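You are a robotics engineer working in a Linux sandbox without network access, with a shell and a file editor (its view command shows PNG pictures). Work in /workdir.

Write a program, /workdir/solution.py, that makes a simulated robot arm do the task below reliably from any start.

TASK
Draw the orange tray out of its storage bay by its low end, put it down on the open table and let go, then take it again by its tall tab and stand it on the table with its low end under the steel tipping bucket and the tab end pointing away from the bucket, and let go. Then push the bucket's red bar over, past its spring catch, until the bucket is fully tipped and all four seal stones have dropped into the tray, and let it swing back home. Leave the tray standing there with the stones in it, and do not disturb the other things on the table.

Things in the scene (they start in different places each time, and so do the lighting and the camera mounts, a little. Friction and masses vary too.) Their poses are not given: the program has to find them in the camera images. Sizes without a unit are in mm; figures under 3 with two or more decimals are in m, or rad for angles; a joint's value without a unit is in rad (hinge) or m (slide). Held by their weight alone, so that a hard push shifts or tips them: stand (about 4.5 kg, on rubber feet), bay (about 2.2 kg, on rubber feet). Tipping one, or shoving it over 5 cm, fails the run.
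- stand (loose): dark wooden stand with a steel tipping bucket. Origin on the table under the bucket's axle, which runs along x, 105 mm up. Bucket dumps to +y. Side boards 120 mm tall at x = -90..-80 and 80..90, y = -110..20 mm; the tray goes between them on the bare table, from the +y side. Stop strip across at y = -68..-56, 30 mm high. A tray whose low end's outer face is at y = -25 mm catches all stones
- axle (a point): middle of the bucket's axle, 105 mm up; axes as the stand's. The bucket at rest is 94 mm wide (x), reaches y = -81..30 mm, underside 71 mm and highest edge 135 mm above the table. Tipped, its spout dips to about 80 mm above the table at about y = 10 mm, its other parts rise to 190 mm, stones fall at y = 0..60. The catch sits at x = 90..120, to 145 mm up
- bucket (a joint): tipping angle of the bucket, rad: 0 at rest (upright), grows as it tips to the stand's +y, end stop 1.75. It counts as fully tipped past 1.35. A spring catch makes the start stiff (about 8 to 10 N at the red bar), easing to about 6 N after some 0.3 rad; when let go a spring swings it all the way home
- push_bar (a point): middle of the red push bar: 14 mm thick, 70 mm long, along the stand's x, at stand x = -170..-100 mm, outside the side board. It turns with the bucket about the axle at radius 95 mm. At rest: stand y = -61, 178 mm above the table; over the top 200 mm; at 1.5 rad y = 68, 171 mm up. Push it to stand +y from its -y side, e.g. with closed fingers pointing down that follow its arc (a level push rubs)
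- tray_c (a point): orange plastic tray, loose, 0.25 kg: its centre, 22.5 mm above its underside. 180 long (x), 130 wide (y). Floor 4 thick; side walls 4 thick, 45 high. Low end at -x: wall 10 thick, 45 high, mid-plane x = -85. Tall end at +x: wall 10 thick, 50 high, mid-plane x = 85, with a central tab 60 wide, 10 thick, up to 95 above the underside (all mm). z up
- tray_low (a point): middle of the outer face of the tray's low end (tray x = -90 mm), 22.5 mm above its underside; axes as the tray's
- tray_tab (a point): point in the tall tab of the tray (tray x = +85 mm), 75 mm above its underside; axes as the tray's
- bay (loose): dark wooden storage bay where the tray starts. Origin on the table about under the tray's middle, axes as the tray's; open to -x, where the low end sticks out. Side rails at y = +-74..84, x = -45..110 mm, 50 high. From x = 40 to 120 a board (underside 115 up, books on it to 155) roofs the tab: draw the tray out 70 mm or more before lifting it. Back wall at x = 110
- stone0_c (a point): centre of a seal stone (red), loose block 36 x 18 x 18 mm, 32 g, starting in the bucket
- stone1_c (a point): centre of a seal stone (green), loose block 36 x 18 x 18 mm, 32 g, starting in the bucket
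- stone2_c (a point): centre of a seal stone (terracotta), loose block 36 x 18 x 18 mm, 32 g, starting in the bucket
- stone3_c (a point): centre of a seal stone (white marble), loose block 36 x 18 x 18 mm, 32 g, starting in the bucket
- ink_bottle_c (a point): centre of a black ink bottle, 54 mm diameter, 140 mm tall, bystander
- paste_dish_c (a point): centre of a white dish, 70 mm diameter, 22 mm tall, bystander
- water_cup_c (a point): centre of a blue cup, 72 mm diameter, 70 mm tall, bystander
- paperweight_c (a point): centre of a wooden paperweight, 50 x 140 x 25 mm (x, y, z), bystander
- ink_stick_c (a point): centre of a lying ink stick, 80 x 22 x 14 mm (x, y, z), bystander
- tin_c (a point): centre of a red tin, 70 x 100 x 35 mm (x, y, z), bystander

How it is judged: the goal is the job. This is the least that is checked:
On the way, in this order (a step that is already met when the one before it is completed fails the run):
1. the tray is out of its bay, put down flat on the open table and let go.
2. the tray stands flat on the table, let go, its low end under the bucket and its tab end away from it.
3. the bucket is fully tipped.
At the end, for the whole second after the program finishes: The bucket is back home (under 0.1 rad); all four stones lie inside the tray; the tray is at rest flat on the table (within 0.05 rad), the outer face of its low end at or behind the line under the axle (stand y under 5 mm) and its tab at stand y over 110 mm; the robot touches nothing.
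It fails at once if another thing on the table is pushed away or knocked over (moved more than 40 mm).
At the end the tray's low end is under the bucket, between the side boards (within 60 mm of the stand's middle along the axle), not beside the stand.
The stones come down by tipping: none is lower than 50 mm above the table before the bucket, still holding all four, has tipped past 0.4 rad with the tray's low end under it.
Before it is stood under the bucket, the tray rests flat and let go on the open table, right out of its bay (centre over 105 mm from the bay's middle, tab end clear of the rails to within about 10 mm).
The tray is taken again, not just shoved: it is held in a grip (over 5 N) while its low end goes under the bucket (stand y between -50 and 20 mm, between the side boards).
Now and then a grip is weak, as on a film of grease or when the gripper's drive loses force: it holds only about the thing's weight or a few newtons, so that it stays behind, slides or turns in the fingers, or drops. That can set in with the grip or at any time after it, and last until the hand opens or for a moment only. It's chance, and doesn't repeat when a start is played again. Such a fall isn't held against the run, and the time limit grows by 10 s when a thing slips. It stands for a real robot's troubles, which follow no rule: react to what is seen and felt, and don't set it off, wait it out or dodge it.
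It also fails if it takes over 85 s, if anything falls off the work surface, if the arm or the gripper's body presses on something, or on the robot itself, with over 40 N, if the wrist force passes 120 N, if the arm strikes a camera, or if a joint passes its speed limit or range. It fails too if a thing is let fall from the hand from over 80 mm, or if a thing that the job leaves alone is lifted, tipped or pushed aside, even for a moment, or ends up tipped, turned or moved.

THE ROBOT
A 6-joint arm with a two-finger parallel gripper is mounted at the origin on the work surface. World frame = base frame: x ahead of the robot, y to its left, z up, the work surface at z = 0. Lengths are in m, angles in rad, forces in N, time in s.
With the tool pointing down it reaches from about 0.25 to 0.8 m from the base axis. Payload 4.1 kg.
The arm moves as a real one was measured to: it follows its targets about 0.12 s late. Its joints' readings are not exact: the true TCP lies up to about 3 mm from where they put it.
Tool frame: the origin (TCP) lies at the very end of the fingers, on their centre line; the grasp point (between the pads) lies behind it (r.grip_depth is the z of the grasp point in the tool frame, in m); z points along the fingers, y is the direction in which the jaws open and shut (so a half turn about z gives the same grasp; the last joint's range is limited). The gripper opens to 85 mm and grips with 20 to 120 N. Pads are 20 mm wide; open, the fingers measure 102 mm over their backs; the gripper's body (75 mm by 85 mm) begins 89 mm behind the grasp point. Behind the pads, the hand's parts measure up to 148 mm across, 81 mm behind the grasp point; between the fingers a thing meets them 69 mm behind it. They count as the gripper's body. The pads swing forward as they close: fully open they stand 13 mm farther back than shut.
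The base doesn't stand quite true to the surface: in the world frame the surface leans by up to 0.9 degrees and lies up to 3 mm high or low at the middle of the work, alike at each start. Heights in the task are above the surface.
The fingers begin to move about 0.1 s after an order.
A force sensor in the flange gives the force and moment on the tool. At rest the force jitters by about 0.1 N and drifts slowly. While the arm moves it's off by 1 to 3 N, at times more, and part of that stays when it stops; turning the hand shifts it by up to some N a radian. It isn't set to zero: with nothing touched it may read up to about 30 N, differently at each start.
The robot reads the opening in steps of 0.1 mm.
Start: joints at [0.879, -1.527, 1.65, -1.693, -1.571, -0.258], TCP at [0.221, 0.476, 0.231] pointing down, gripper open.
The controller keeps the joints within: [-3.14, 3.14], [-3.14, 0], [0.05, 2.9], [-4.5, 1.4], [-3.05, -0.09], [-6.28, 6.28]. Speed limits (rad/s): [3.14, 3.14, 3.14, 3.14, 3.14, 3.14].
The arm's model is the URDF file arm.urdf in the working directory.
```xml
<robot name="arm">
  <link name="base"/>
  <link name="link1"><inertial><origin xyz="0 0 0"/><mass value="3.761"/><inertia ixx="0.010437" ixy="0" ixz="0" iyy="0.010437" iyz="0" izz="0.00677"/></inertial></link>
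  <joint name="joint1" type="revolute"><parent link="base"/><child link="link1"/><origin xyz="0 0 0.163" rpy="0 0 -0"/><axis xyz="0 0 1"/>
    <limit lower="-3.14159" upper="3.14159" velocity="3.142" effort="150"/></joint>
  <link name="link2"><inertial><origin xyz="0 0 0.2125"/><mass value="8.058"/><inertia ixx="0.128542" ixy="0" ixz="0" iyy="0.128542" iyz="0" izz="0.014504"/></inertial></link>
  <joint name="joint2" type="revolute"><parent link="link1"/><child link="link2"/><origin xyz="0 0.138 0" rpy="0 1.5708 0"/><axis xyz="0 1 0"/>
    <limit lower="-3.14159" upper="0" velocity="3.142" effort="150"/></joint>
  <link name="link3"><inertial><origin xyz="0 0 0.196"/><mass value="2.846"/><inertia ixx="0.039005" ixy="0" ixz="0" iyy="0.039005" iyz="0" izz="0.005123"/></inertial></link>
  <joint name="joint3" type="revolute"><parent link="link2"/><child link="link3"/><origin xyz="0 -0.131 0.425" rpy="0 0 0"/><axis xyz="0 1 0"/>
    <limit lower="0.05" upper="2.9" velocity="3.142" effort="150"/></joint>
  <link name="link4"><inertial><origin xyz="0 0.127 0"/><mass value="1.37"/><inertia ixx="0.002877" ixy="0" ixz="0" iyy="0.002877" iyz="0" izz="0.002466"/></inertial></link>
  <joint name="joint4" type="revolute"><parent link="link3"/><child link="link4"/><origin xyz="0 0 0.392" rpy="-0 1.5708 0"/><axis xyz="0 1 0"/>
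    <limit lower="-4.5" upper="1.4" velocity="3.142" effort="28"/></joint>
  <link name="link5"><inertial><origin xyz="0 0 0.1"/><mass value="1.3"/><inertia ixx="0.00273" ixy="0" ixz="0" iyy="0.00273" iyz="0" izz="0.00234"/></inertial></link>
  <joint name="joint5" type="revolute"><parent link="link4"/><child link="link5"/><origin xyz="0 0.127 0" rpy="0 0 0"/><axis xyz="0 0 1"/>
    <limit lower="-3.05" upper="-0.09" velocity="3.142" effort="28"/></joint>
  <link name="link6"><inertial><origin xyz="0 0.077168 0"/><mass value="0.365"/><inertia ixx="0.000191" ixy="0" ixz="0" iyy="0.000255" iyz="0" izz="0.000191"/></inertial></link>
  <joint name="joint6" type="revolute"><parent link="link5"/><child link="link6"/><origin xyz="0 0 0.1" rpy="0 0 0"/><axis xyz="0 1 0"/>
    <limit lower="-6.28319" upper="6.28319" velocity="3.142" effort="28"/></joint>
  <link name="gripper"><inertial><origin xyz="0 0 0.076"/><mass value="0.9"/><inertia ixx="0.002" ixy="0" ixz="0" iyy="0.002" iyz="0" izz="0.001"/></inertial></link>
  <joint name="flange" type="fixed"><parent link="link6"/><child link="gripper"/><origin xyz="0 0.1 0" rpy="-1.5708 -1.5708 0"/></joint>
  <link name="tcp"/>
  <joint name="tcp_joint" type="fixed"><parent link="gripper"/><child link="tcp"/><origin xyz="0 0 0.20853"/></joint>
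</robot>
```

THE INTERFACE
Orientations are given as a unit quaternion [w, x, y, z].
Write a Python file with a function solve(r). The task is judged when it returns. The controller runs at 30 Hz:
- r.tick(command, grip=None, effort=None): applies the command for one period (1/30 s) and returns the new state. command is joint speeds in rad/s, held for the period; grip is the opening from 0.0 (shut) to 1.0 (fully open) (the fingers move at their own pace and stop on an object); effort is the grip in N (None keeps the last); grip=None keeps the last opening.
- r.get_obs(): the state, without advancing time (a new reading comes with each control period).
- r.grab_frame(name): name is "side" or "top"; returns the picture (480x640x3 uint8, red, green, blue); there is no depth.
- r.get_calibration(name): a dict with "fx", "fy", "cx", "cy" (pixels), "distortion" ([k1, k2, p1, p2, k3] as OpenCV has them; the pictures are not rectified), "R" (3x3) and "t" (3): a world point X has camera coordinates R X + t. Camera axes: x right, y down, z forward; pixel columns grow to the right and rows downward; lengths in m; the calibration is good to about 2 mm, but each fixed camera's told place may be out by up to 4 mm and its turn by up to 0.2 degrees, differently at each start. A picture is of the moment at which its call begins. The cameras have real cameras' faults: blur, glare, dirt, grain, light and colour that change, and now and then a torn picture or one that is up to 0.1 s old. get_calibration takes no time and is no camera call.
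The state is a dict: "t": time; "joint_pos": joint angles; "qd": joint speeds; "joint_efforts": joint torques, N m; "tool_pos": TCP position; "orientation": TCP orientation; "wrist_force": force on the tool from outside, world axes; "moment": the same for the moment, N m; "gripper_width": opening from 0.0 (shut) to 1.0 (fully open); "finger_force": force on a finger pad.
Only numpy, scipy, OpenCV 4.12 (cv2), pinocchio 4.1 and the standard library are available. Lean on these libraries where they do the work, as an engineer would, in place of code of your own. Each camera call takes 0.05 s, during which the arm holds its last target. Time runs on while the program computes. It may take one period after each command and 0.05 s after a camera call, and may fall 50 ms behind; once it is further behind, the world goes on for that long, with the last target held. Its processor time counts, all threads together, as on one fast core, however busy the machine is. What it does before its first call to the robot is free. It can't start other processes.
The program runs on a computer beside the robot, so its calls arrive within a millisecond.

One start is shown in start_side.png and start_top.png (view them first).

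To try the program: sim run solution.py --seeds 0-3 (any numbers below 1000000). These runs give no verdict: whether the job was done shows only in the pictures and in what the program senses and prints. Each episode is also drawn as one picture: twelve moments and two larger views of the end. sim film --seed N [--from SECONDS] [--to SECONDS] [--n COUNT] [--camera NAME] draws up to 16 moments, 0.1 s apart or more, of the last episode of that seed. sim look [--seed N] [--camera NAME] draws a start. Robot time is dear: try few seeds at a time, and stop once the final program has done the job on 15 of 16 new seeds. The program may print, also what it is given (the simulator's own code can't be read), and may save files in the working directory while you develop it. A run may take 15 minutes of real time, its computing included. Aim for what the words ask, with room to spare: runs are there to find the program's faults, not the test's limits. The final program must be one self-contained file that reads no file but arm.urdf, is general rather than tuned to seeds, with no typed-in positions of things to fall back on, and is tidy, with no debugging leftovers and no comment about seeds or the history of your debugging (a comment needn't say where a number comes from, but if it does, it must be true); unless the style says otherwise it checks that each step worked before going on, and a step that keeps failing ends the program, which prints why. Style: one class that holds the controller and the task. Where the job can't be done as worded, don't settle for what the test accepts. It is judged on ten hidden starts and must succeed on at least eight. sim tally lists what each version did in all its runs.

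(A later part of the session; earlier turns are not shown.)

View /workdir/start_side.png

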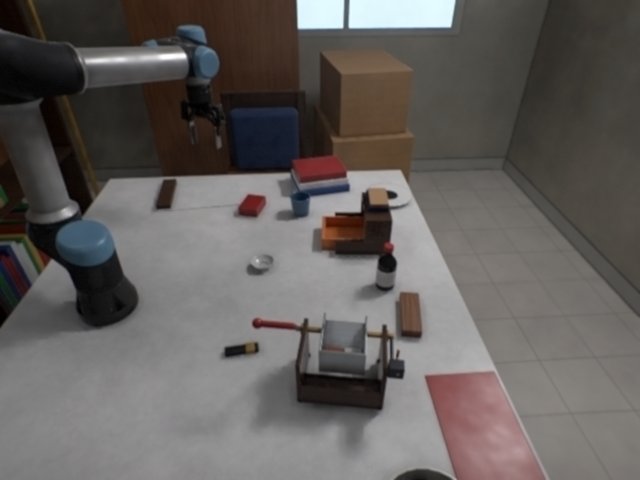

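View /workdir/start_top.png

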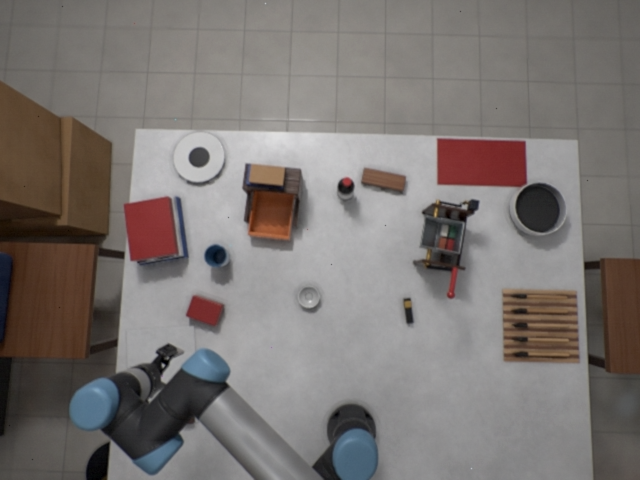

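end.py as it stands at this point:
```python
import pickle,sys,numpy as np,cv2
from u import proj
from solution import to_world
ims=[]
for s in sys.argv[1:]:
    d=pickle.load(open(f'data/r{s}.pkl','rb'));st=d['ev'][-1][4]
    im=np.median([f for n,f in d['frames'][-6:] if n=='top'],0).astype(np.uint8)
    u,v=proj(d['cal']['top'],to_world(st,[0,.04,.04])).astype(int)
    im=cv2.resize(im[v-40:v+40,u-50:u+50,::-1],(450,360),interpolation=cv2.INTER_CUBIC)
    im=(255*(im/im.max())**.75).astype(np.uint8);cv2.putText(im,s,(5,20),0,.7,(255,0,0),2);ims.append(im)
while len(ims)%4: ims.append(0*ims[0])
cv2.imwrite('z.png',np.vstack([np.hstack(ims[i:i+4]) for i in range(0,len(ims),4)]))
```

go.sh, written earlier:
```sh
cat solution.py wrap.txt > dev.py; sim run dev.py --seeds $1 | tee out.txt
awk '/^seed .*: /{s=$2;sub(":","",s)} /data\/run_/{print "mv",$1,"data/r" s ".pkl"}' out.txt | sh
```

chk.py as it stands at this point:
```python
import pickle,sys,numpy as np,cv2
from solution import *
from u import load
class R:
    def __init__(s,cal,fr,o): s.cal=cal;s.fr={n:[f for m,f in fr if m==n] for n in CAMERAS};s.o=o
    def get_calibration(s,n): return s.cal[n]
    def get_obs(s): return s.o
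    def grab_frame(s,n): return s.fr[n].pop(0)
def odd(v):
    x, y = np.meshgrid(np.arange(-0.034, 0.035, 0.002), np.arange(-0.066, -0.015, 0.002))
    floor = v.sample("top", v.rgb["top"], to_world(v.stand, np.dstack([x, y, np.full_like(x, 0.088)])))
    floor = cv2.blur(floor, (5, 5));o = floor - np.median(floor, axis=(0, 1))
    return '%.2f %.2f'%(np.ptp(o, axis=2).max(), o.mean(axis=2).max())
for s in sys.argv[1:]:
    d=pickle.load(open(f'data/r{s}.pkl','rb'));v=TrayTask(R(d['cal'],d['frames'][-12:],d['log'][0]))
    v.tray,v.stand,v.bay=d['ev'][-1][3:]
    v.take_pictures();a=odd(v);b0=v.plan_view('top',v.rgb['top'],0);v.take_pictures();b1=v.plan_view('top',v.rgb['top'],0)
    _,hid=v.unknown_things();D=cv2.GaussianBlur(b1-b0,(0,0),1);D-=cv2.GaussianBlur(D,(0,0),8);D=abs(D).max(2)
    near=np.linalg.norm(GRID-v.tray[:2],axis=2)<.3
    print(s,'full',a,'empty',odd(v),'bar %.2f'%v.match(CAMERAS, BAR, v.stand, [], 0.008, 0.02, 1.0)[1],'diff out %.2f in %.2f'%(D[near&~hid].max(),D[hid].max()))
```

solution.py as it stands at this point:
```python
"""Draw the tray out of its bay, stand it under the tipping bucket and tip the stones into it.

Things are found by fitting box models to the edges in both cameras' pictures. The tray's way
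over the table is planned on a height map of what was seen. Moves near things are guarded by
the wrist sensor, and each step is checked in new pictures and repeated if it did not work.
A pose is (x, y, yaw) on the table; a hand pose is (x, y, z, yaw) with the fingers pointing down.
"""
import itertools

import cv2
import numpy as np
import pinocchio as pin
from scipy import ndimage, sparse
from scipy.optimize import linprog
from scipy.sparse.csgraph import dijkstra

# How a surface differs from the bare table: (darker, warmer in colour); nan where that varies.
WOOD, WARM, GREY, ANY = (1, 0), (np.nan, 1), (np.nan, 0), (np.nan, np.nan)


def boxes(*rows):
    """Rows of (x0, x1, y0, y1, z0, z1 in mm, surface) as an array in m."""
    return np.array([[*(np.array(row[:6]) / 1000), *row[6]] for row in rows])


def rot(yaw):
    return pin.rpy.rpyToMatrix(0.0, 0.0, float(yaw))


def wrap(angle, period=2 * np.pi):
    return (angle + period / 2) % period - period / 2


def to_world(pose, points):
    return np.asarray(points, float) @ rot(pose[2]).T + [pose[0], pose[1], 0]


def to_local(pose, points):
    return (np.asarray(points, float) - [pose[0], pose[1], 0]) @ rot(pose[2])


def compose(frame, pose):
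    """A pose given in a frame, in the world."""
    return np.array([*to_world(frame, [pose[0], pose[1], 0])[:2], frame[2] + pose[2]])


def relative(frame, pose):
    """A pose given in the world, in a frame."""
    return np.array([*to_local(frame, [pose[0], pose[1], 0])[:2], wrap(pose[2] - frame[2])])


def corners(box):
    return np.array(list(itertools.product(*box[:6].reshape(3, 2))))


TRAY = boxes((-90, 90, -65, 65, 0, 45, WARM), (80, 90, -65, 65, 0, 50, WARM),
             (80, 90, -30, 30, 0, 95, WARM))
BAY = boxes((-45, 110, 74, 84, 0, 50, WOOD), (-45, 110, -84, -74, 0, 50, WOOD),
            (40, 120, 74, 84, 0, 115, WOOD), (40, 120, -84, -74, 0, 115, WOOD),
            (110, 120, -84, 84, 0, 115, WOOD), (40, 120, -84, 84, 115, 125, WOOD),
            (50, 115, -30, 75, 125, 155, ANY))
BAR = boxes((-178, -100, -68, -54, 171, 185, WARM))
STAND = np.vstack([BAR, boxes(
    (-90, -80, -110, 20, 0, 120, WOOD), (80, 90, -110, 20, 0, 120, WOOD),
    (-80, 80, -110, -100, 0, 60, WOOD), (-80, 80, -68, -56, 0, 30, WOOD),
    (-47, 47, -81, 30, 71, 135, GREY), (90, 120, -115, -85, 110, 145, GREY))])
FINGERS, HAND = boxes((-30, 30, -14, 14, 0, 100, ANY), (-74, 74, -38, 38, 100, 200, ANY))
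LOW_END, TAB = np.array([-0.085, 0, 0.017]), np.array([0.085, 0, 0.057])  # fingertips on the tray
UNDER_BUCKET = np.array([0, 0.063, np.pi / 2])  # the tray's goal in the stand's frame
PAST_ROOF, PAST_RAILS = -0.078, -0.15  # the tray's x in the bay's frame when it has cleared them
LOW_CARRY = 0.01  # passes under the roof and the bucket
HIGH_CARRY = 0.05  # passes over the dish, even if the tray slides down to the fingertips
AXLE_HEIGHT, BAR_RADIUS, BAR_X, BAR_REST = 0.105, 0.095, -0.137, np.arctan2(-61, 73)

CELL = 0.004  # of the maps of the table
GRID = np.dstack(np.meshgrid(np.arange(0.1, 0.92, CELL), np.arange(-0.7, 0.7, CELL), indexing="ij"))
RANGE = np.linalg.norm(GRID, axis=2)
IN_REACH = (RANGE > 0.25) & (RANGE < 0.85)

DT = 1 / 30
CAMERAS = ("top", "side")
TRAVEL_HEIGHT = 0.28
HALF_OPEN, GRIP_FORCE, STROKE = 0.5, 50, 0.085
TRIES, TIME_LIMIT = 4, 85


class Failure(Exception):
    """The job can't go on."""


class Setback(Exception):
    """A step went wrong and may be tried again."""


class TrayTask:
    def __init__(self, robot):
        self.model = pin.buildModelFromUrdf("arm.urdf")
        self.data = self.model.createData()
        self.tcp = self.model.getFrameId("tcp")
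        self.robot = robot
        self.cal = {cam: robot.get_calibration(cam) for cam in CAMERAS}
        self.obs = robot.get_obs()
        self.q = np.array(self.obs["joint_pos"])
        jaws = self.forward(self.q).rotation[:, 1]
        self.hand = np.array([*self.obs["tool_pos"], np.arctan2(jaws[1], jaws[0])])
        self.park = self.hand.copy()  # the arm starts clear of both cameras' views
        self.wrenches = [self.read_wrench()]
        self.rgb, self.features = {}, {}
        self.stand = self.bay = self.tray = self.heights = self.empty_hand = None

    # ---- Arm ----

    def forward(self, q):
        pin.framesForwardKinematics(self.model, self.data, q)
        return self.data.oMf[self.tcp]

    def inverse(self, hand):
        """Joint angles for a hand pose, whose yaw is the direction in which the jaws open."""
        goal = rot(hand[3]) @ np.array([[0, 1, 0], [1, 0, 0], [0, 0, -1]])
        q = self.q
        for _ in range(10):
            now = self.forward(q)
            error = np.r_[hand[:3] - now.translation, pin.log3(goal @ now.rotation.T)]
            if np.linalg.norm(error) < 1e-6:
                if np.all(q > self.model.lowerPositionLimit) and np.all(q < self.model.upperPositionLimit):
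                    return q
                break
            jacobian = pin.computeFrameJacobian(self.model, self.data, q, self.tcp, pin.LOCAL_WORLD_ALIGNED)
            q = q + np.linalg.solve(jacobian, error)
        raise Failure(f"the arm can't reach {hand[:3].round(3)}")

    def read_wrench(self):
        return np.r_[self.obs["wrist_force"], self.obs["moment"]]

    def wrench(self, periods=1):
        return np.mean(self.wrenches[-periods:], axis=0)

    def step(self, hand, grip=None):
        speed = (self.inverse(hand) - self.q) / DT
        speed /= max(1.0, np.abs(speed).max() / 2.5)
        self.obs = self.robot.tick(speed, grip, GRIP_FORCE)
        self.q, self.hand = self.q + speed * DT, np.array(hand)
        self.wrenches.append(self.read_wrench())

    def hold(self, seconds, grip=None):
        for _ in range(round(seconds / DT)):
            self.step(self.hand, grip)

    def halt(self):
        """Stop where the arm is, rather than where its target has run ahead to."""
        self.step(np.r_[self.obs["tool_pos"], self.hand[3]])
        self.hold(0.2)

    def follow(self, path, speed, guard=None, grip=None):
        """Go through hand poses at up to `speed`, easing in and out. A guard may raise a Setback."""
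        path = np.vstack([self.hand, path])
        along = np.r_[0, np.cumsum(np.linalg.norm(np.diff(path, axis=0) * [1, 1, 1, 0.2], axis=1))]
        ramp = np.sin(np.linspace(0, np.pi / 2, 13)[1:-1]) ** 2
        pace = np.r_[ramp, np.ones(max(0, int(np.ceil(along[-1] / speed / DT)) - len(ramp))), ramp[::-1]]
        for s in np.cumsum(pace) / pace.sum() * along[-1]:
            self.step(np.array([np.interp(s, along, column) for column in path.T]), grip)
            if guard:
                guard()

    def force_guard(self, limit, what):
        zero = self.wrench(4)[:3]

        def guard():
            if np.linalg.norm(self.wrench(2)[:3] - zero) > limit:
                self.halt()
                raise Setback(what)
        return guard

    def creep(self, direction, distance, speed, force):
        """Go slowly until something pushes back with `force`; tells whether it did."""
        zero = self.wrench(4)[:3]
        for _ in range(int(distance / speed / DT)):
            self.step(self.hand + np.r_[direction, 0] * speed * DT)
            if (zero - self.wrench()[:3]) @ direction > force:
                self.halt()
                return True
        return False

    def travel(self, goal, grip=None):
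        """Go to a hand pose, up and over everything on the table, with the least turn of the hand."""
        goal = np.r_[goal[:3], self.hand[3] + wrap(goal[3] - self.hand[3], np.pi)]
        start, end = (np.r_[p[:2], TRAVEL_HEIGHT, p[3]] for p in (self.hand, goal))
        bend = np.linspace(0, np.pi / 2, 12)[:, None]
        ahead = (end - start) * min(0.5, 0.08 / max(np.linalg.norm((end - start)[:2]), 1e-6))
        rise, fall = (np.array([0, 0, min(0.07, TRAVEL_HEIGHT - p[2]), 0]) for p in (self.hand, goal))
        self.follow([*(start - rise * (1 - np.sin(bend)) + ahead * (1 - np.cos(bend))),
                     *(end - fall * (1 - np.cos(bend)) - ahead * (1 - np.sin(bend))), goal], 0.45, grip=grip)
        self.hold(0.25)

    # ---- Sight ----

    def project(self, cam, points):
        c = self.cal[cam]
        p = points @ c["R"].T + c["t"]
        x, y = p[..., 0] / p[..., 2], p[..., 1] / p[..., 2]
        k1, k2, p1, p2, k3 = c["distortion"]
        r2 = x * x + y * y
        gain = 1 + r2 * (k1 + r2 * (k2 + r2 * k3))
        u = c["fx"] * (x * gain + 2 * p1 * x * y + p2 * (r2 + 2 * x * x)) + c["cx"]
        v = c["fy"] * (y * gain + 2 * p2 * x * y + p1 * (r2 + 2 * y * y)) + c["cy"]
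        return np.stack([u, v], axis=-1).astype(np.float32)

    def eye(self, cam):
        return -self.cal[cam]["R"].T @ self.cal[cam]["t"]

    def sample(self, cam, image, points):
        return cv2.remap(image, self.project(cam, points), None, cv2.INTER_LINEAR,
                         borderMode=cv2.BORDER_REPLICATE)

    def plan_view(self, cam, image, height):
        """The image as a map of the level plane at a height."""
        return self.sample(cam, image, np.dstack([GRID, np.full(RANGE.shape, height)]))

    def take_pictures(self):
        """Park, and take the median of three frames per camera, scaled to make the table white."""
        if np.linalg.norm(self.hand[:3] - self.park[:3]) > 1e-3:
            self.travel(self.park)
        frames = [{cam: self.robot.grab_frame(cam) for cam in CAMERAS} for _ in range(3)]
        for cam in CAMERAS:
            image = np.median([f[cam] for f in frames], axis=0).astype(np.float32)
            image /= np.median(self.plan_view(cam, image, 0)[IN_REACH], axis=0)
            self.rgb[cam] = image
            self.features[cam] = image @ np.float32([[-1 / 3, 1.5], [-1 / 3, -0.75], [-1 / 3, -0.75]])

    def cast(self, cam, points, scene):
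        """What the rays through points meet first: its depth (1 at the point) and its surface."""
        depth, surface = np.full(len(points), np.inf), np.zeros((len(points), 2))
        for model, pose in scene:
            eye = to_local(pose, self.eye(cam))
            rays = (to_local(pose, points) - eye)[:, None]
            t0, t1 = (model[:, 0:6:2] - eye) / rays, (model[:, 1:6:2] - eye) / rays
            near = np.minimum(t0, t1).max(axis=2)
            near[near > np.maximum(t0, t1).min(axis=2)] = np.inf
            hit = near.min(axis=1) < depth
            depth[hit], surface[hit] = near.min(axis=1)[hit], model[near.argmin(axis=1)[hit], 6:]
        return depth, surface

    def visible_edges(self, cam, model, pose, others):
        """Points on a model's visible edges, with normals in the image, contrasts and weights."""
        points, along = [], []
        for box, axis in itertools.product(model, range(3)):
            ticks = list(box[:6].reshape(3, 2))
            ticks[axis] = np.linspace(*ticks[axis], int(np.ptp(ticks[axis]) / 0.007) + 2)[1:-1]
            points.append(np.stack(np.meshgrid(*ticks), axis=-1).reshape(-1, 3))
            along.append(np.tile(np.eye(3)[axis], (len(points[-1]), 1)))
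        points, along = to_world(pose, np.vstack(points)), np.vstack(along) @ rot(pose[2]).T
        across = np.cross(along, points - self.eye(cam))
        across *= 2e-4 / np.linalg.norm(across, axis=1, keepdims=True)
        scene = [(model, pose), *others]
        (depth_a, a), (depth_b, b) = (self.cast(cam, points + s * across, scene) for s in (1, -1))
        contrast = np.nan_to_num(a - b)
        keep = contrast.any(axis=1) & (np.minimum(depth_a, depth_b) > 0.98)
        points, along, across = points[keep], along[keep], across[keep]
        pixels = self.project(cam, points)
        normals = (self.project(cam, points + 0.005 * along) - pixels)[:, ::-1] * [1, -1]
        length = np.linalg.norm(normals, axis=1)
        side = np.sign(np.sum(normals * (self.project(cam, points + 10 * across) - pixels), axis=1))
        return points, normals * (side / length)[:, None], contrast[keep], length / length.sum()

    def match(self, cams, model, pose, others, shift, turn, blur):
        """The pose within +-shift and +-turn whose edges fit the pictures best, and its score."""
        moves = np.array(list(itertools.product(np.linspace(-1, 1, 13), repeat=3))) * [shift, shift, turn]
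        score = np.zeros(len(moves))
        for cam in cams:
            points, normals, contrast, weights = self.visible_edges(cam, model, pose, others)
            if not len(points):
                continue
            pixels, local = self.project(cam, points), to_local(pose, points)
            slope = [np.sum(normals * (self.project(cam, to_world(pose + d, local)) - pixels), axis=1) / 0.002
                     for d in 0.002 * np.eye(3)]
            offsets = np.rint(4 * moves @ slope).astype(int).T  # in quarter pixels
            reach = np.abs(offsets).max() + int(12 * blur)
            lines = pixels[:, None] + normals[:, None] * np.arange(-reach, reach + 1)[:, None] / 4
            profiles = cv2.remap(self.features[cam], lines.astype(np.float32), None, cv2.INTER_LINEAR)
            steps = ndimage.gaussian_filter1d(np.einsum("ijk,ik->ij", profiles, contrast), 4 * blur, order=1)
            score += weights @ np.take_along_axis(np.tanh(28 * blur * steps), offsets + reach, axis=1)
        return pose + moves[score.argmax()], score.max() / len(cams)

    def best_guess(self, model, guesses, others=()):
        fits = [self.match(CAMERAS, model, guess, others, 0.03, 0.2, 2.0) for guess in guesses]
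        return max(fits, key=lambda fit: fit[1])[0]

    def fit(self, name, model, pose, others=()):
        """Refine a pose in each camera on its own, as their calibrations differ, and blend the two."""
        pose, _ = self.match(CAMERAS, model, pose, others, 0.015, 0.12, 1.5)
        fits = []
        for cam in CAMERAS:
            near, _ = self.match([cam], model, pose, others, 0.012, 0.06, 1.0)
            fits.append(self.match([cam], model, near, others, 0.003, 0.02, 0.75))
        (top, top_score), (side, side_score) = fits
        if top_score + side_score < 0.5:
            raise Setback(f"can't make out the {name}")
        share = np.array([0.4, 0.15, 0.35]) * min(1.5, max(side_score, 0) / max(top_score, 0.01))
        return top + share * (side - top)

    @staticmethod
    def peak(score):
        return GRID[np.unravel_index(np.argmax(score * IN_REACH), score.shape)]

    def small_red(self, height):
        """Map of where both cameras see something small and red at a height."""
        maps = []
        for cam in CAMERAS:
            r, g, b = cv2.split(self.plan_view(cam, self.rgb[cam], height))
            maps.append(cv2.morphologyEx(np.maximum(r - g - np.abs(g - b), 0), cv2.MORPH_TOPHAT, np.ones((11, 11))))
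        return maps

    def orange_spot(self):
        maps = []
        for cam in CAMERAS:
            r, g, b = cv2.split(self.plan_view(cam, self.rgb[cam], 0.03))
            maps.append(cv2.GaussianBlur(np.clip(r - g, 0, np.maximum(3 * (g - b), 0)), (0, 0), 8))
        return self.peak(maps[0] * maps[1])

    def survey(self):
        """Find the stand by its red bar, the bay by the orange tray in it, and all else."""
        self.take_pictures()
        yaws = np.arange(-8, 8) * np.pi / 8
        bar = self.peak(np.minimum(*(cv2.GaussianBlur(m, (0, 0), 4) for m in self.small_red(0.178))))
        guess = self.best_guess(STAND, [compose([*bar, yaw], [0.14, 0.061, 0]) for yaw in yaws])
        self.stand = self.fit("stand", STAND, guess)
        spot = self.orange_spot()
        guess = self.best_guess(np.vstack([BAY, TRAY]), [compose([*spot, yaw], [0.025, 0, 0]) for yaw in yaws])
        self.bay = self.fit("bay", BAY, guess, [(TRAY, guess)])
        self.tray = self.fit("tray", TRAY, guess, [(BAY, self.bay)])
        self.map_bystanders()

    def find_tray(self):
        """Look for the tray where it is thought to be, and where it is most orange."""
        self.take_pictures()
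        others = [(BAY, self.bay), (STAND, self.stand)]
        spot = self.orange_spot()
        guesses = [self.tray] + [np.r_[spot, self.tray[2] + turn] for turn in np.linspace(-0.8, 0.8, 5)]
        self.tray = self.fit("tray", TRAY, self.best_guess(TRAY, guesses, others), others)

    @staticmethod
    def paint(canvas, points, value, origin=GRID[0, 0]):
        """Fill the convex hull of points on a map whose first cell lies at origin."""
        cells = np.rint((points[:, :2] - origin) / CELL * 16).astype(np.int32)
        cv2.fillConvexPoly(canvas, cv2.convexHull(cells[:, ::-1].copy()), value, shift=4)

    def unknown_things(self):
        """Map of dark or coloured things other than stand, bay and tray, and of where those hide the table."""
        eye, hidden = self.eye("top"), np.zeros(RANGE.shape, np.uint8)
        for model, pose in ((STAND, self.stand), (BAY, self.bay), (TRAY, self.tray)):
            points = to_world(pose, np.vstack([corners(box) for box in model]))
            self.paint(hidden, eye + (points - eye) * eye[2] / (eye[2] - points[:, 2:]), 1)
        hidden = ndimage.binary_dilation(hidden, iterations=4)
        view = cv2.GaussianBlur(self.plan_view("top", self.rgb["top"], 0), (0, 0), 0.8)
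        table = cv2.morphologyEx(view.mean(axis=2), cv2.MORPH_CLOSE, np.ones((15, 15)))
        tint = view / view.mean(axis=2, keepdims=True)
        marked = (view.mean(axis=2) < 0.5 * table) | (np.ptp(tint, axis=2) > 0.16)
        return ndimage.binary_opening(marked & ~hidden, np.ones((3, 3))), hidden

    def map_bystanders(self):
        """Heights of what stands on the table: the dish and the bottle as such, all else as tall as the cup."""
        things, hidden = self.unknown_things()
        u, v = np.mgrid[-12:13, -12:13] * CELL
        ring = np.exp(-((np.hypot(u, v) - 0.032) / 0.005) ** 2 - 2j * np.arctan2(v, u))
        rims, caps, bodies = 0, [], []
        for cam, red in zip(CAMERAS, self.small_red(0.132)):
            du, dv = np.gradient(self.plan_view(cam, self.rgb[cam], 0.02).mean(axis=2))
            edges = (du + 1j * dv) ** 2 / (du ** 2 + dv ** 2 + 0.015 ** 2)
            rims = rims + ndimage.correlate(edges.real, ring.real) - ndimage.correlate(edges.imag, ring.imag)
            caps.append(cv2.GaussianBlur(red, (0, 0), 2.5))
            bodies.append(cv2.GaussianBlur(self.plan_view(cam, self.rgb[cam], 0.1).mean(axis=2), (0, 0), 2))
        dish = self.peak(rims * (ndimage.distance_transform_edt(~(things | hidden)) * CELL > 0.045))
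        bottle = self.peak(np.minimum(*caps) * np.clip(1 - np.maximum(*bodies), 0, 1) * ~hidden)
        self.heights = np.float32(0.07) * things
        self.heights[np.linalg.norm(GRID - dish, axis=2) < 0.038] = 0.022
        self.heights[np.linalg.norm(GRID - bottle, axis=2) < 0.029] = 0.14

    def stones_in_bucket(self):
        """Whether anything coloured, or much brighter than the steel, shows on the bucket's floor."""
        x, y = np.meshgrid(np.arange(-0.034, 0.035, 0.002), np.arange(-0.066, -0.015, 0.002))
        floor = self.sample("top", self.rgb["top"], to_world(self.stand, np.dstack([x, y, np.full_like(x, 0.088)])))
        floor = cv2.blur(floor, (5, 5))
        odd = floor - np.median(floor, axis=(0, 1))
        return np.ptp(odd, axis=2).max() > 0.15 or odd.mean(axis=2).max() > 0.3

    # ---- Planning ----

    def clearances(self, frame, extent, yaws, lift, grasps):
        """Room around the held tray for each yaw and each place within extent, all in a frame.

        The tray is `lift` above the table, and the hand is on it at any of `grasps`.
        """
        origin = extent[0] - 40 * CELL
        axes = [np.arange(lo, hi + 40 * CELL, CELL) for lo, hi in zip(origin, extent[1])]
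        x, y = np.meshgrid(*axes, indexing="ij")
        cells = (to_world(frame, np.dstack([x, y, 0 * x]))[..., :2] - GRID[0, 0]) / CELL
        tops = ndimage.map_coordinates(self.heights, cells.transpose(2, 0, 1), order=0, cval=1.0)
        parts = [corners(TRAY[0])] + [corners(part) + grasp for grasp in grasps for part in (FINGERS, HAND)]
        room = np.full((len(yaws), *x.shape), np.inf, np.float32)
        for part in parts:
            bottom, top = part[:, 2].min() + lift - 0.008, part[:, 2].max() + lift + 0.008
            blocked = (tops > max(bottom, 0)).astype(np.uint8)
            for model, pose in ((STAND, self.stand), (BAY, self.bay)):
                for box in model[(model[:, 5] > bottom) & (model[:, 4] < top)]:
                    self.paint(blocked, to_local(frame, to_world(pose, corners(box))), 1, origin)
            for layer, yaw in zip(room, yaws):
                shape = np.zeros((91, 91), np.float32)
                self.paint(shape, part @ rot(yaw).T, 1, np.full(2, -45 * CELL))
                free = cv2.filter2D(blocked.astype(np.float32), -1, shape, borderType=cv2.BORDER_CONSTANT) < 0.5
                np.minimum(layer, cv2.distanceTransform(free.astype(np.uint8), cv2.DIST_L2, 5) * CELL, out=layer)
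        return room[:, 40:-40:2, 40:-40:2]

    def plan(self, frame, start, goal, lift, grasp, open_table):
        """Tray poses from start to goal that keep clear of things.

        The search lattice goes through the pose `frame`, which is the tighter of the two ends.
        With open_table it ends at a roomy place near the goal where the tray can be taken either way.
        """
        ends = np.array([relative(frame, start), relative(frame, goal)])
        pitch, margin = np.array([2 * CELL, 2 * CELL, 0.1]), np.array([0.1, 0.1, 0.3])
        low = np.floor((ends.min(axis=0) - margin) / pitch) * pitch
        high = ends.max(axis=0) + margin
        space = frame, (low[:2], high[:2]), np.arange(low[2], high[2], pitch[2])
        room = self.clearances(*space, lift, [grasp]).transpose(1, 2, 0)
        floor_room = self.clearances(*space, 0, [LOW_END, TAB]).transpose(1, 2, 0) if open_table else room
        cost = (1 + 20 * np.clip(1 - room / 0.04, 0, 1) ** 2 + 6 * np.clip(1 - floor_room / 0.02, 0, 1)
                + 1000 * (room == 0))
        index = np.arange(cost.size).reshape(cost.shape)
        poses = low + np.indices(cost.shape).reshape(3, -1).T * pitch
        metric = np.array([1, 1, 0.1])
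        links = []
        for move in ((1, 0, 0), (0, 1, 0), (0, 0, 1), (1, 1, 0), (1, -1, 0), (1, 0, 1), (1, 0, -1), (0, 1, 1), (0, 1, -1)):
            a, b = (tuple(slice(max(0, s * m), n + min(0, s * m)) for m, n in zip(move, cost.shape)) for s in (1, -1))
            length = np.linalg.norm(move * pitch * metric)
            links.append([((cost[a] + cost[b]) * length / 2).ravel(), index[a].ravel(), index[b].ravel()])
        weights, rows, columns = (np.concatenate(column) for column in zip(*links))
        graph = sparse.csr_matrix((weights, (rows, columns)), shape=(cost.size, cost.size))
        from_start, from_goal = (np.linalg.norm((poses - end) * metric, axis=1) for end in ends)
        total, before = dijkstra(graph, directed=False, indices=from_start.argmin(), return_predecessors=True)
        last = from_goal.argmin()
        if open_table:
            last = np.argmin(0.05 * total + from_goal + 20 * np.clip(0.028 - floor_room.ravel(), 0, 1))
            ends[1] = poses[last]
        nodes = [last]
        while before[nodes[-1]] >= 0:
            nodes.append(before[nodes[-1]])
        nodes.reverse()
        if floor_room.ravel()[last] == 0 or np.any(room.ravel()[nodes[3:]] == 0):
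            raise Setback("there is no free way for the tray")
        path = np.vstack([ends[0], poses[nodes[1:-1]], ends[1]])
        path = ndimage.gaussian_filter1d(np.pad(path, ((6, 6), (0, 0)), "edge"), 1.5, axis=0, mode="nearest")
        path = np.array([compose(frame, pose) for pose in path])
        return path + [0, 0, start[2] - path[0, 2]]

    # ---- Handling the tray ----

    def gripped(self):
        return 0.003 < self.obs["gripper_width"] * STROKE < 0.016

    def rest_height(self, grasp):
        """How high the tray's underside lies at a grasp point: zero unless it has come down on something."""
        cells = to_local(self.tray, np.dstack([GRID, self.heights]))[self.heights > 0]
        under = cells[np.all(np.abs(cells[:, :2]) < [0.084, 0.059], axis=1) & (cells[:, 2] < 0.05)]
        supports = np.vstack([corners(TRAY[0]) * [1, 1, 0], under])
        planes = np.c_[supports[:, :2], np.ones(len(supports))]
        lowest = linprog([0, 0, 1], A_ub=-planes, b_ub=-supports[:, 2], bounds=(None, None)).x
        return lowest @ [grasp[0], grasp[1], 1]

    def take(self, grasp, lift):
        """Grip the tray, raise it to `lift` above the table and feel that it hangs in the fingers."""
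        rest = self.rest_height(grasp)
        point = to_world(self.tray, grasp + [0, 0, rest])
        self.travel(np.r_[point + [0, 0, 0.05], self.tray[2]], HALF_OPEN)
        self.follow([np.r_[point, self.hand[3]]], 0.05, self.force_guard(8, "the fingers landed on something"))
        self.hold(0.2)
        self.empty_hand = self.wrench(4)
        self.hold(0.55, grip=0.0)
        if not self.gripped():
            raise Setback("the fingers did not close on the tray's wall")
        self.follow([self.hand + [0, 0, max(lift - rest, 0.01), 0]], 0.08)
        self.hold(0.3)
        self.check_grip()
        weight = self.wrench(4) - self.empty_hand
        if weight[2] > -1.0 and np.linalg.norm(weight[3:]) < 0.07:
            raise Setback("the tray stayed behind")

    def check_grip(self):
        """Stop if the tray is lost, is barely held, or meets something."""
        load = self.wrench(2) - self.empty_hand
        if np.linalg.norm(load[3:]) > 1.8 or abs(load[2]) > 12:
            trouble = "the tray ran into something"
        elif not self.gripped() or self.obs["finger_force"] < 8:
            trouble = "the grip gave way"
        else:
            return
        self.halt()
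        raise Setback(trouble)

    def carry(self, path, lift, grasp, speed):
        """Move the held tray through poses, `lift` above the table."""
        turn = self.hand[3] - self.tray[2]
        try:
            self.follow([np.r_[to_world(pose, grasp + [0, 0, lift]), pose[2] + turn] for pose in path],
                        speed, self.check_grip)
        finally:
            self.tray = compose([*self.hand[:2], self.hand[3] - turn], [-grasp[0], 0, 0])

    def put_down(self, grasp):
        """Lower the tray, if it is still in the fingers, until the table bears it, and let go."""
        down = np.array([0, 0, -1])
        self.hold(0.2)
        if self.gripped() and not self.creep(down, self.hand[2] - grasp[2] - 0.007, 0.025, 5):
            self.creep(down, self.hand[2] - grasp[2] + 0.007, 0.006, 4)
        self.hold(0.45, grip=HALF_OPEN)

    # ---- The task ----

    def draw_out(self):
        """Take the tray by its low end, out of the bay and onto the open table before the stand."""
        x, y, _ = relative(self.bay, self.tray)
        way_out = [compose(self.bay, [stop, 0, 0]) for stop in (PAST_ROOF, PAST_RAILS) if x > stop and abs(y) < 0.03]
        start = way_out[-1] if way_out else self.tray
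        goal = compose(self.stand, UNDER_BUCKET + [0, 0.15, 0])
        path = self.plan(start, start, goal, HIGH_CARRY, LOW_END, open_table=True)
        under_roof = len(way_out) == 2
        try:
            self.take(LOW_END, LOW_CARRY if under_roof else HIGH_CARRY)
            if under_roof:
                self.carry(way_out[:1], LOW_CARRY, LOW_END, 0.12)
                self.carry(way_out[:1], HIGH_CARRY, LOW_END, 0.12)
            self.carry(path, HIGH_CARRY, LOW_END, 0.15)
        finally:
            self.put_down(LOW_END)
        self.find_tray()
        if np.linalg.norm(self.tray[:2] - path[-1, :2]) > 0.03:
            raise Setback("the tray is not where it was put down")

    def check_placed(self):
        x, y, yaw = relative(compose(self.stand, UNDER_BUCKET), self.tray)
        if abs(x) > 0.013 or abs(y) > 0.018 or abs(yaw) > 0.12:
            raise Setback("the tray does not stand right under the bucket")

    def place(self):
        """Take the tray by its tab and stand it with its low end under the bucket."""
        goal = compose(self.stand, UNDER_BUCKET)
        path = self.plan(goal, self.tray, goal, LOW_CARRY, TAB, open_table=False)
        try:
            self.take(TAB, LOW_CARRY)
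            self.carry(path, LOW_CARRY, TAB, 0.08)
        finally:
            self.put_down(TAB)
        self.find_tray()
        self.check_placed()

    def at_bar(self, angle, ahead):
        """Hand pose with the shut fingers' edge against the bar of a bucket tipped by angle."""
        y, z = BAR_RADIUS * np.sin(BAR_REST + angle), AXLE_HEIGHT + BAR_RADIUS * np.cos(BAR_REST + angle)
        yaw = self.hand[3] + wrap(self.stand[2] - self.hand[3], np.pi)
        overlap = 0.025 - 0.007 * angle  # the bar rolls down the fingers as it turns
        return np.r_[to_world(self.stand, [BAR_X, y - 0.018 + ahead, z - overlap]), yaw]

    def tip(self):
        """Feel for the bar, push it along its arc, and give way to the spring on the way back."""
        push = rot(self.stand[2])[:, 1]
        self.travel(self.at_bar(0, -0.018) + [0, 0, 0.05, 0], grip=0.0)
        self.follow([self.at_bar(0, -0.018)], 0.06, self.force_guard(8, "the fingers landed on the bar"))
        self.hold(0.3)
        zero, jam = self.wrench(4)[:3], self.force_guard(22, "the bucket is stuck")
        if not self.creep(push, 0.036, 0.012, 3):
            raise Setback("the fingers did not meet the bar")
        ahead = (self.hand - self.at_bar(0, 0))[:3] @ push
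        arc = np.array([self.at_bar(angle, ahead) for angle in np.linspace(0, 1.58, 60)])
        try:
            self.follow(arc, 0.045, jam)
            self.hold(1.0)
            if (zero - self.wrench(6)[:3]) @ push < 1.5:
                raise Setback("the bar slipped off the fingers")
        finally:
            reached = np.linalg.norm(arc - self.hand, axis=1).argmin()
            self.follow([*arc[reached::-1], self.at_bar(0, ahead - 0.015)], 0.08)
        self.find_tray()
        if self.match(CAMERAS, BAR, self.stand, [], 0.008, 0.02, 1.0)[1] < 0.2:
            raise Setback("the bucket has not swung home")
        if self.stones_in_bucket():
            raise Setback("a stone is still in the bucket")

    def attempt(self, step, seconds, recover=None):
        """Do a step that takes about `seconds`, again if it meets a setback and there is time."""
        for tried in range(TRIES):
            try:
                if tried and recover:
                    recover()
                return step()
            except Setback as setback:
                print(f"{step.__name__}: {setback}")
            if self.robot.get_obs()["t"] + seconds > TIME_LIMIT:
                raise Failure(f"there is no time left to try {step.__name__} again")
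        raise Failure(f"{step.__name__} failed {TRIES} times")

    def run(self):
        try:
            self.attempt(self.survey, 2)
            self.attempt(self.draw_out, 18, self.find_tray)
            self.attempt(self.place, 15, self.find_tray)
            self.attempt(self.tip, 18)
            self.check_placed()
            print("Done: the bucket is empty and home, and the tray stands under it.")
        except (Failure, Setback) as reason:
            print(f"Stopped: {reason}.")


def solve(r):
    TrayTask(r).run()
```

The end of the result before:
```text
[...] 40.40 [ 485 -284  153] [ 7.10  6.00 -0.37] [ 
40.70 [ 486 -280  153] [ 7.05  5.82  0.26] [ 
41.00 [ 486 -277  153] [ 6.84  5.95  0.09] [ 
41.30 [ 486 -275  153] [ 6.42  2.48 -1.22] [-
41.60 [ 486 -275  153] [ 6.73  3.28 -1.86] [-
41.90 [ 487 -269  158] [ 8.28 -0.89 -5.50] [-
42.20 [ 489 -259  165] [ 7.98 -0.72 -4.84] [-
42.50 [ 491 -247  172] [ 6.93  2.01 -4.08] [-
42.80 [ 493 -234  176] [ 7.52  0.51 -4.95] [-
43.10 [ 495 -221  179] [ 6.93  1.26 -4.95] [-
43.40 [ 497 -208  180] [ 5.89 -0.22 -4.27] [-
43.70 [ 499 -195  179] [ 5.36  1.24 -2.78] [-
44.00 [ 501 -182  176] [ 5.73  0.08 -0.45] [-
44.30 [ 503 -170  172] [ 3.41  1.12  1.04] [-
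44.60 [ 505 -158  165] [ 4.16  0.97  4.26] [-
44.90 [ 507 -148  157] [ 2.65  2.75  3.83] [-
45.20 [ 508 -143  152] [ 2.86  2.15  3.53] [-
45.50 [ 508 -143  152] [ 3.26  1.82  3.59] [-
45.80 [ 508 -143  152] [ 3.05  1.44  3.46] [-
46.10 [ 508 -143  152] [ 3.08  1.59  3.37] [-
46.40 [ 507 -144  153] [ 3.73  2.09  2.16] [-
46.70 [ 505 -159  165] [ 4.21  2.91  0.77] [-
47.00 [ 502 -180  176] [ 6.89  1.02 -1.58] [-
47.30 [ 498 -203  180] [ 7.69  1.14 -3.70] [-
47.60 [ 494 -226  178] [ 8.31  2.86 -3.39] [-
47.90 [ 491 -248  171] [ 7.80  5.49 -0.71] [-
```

```bash
cd /workdir; python - <<'E'
s=open('solution.py').read()
def rep(a,b):
    global s
    assert s.count(a)==1,a
    s=s.replace(a,b)
rep('''    def creep(self, direction, distance, speed, force):
        """Go slowly until something pushes back with `force`; tells whether it did."""
        zero = self.wrench(4)[:3]
''','''    def creep(self, direction, distance, speed, touched):
        """Go slowly until the change of the wrench shows a touch; tells whether it did."""
        zero = self.wrench(4)
''')
rep("if (zero - self.wrench()[:3]) @ direction > force:","if touched(self.wrench() - zero):")
rep('''        down = np.array([0, 0, -1])
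        self.hold(0.2)
        if self.gripped() and not self.creep(down, self.hand[2] - grasp[2] - 0.007, 0.025, 5):
            self.creep(down, self.hand[2] - grasp[2] + 0.007, 0.006, 4)
''','''        self.hold(0.2)
        if self.gripped():
            for height, speed in ((0.007, 0.025), (-0.007, 0.006)):
                if self.creep([0, 0, -1], self.hand[2] - grasp[2] - height, speed, lambda load: load[2] > 4.5):
                    break
''')
rep('''        zero, jam = self.wrench(4)[:3], self.force_guard(22, "the bucket is stuck")
        if not self.creep(push, 0.036, 0.012, 3):''','''        zero, jam = self.wrench(4), self.force_guard(22, "the bucket is stuck")
        if not self.creep(push, 0.036, 0.012, lambda load: np.linalg.norm(load[3:]) > 0.6):''')
rep("if (zero - self.wrench(6)[:3]) @ push < 1.5:","if np.linalg.norm((self.wrench(6) - zero)[3:]) < 0.3:")
rep("odd.mean(axis=2).max() > 0.3","odd.mean(axis=2).max() > 0.35")
rep('''    # ---- Planning ----
''','''    def table_changed(self, earlier):
        """Whether something small has come or gone around the tray since an earlier top picture."""
        change = cv2.GaussianBlur(self.plan_view("top", self.rgb["top"] - earlier, 0), (0, 0), 1)
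        change -= cv2.GaussianBlur(change, (0, 0), 8)
        around = (np.linalg.norm(GRID - self.tray[:2], axis=2) < 0.3) & ~self.hidden_table()
        return np.abs(change[around]).max() > 0.12

    # ---- Planning ----
''')
rep('''    def unknown_things(self):
        """Map of dark or coloured things other than stand, bay and tray, and of where those hide the table."""
''','''    def hidden_table(self):
        """Map of where the stand, the bay and the tray hide the table from the top camera."""
''')
rep('''        hidden = ndimage.binary_dilation(hidden, iterations=4)
''','''        return ndimage.binary_dilation(hidden, iterations=4)

    def map_bystanders(self):
        """Heights of the other things: the dish, the bottle, and anything dark or coloured as tall as the cup."""
        hidden = self.hidden_table()
''')
rep('''        return ndimage.binary_opening(marked & ~hidden, np.ones((3, 3))), hidden

    def map_bystanders(self):
        """Heights of what stands on the table: the dish and the bottle as such, all else as tall as the cup."""
        things, hidden = self.unknown_things()
''','''        things = ndimage.binary_opening(marked & ~hidden, np.ones((3, 3)))

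        # The white dish shows only as a ring of edges, the bottle as a red cap above a dark body.
''')
rep('''            self.attempt(self.tip, 18)
            self.check_placed()
''','''            before_tipping = self.rgb["top"]
            self.attempt(self.tip, 18)
            self.check_placed()
            if self.table_changed(before_tipping):
                raise Failure("the table beside the tray has changed, so a stone may have jumped out")
''')
open('solution.py','w').write(s)
w=open('wrap.txt').read()
w=w.replace("                if name=='find_tray'","                if name=='creep' and T.hand[2]>.12: print('ahead %.1f'%(1000*(T.hand-T.at_bar(0,0))[:3]@rot(T.stand[2])[:,1]))\n                if name=='put_down': print('down z %.1f'%(1000*(T.hand[2]-a[0][2])))\n                if name=='find_tray'")
open('wrap.txt','w').write(w)
E
sed -i 's/_,hid=v.unknown_things()/hid=v.hidden_table()/' chk.py
sh go.sh 20-27; python end.py 20 21 22 23 24 25 26 27
```

View /workdir/z.png

```text
seed 20: ran (51.32 s, 1.88 s of it while the program computed)
  peaks (forces smoothed over 0.04 s; joint_speed as a share of its limit): {'wrist_N': 9.42, 'joint_speed': 0.49}
  printed:
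    down z 3.7
    19.7 look: off mm [-2.9  5.5 -0.7] goal [155.5  23.1 -21.3]
    down z 1.5
    32.8 look: off mm [-10.9  -0.3  -5.7] goal [-10.9  -0.3  -5.7]
    ahead 4.2
    49.5 look: off mm [ 2.8  0.5 -3.1] goal [-8.1  0.1 -8.8]
    Stopped: the table beside the tray has changed, so a stone may have jumped out.
    data/run_1799228598751242349.pkl
seed 21: ran (50.58 s, 1.91 s of it while the program computed)
  peaks (forces smoothed over 0.04 s; joint_speed as a share of its limit): {'wrist_N': 9.54, 'joint_speed': 0.59}
  printed:
    down z 3.4
    19.1 look: off mm [ 4.9 -3.2  2.8] goal [ 127.1   75.8 -479. ]
    down z 1.3
    32.8 look: off mm [ 1.2 -3.4  8.9] goal [ 1.2 -3.4  8.9]
    ahead -2.6
    48.8 look: off mm [0.8 0.  1.4] goal [ 2.  -3.3 10.3]
    Done: the bucket is empty and home, and the tray stands under it.
    data/run_1799228599442689983.pkl
seed 22: ran (50.95 s, 1.92 s of it while the program computed)
  peaks (forces smoothed over 0.04 s; joint_speed as a share of its limit): {'wrist_N': 9.21, 'joint_speed': 0.49}
  printed:
    down z 3.4
    19.4 look: off mm [ 0.3  1.  -1.9] goal [160.8   1.2  32.3]
    down z 1.7
    32.6 look: off mm [-2.3 -0.6 17.7] goal [-2.3 -0.6 17.7]
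    ahead 1.3
    49.2 look: off mm [ -1.    0.8 -15.3] goal [-3.2  0.1  2.4]
    Done: the bucket is empty and home, and the tray stands under it.
    data/run_1799228597888079491.pkl
seed 23: ran (51.32 s, 1.78 s of it while the program computed)
  peaks (forces smoothed over 0.04 s; joint_speed as a share of its limit): {'wrist_N': 9.38, 'joint_speed': 0.46}
  printed:
    down z 3.2
    19.5 look: off mm [-1.7  4.8 -2.5] goal [156.3  36.2 131.1]
    down z 1.5
    33.0 look: off mm [-7.9 -1.2 -6.6] goal [-7.9 -1.2 -6.6]
    ahead 4.5
    49.6 look: off mm [0.  0.7 1.8] goal [-7.9 -0.5 -4.8]
    Done: the bucket is empty and home, and the tray stands under it.
    data/run_1799228599161597032.pkl
seed 24: ran (51.83 s, 2.13 s of it while the program computed)
  peaks (forces smoothed over 0.04 s; joint_speed as a share of its limit): {'wrist_N': 9.06, 'joint_speed': 0.49}
  printed:
    down z 3.3
    20.9 look: off mm [ 6.5  0.2 -4.4] goal [164.5  -4.   -1.6]
    down z 1.8
    34.0 look: off mm [ 4.8 -0.7  6.3] goal [ 4.8 -0.7  6.3]
    ahead -3.1
    50.1 look: off mm [0.6 0.3 1.9] goal [ 5.4 -0.3  8.1]
    Done: the bucket is empty and home, and the tray stands under it.
    data/run_1799228662461154828.pkl
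seed 25: ran (84.1 s, 2.17 s of it while the program computed)
  peaks (forces smoothed over 0.04 s; joint_speed as a share of its limit): {'wrist_N': 9.08, 'joint_speed': 0.5}
  printed:
    down z 4.1
    20.5 look: off mm [ 2.6  2.5 -2.4] goal [162.5   3.9  31.9]
    down z 4.1
    33.4 look: off mm [-5.7 -1.9  4.9] goal [-5.7 -1.9  4.9]
    ahead -1.8
    49.7 look: off mm [ 0.2 -0.5 11.7] goal [-5.5 -2.4 16.6]
    tip: a stone is still in the bucket
    ahead -1.4
    66.0 look: off mm [ 0.5  0.9 -2.3] goal [-4.9 -1.5 14.3]
    tip: a stone is still in the bucket
    ahead -1.4
    82.3 look: off mm [-0.7 -0.3 -2.2] goal [-5.6 -1.8 12.1]
    tip: a stone is still in the bucket
    Stopped: there is no time left to try tip again.
    data/run_1799228699654220600.pkl
seed 26: ran (50.49 s, 1.86 s of it while the program computed)
  peaks (forces smoothed over 0.04 s; joint_speed as a share of its limit): {'wrist_N': 9.67, 'joint_speed': 0.5}
  printed:
    down z 4.0
    19.3 look: off mm [ 0.9  4.  -6.9] goal [155.5   7.  -18.8]
    down z 1.5
    32.4 look: off mm [ -5.2  -0.1 -10.8] goal [ -5.2  -0.1 -10.8]
    ahead -1.8
    48.7 look: off mm [0.3 0.2 1.1] goal [-4.8  0.1 -9.6]
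    Done: the bucket is empty and home, and the tray stands under it.
    data/run_1799228663073282896.pkl
seed 27: ran (51.68 s, 1.88 s of it while the program computed)
  peaks (forces smoothed over 0.04 s; joint_speed as a share of its limit): {'wrist_N': 9.16, 'joint_speed': 0.47}
  printed:
    down z 3.5
    19.8 look: off mm [-1.4  0.4 -4.6] goal [154.2  16.8  52.2]
    down z 1.6
    33.2 look: off mm [-7.8 -1.   6.7] goal [-7.8 -1.   6.7]
    ahead 3.8
    49.9 look: off mm [ 0.2 -0.5 -9.3] goal [-7.5 -1.5 -2.6]
    Done: the bucket is empty and home, and the tray stands under it.
    data/run_1799228662874461123.pkl
seed 20 drawn, picture: /workdir/pics/film_36_20.png
seed 21 drawn, picture: /workdir/pics/film_36_21.png
seed 22 drawn, picture: /workdir/pics/film_36_22.png
seed 23 drawn, picture: /workdir/pics/film_36_23.png
seed 24 drawn, picture: /workdir/pics/film_36_24.png
seed 25 drawn, picture: /workdir/pics/film_36_25.png
seed 26 drawn, picture: /workdir/pics/film_36_26.png
seed 27 drawn, picture: /workdir/pics/film_36_27.png
8 run
```

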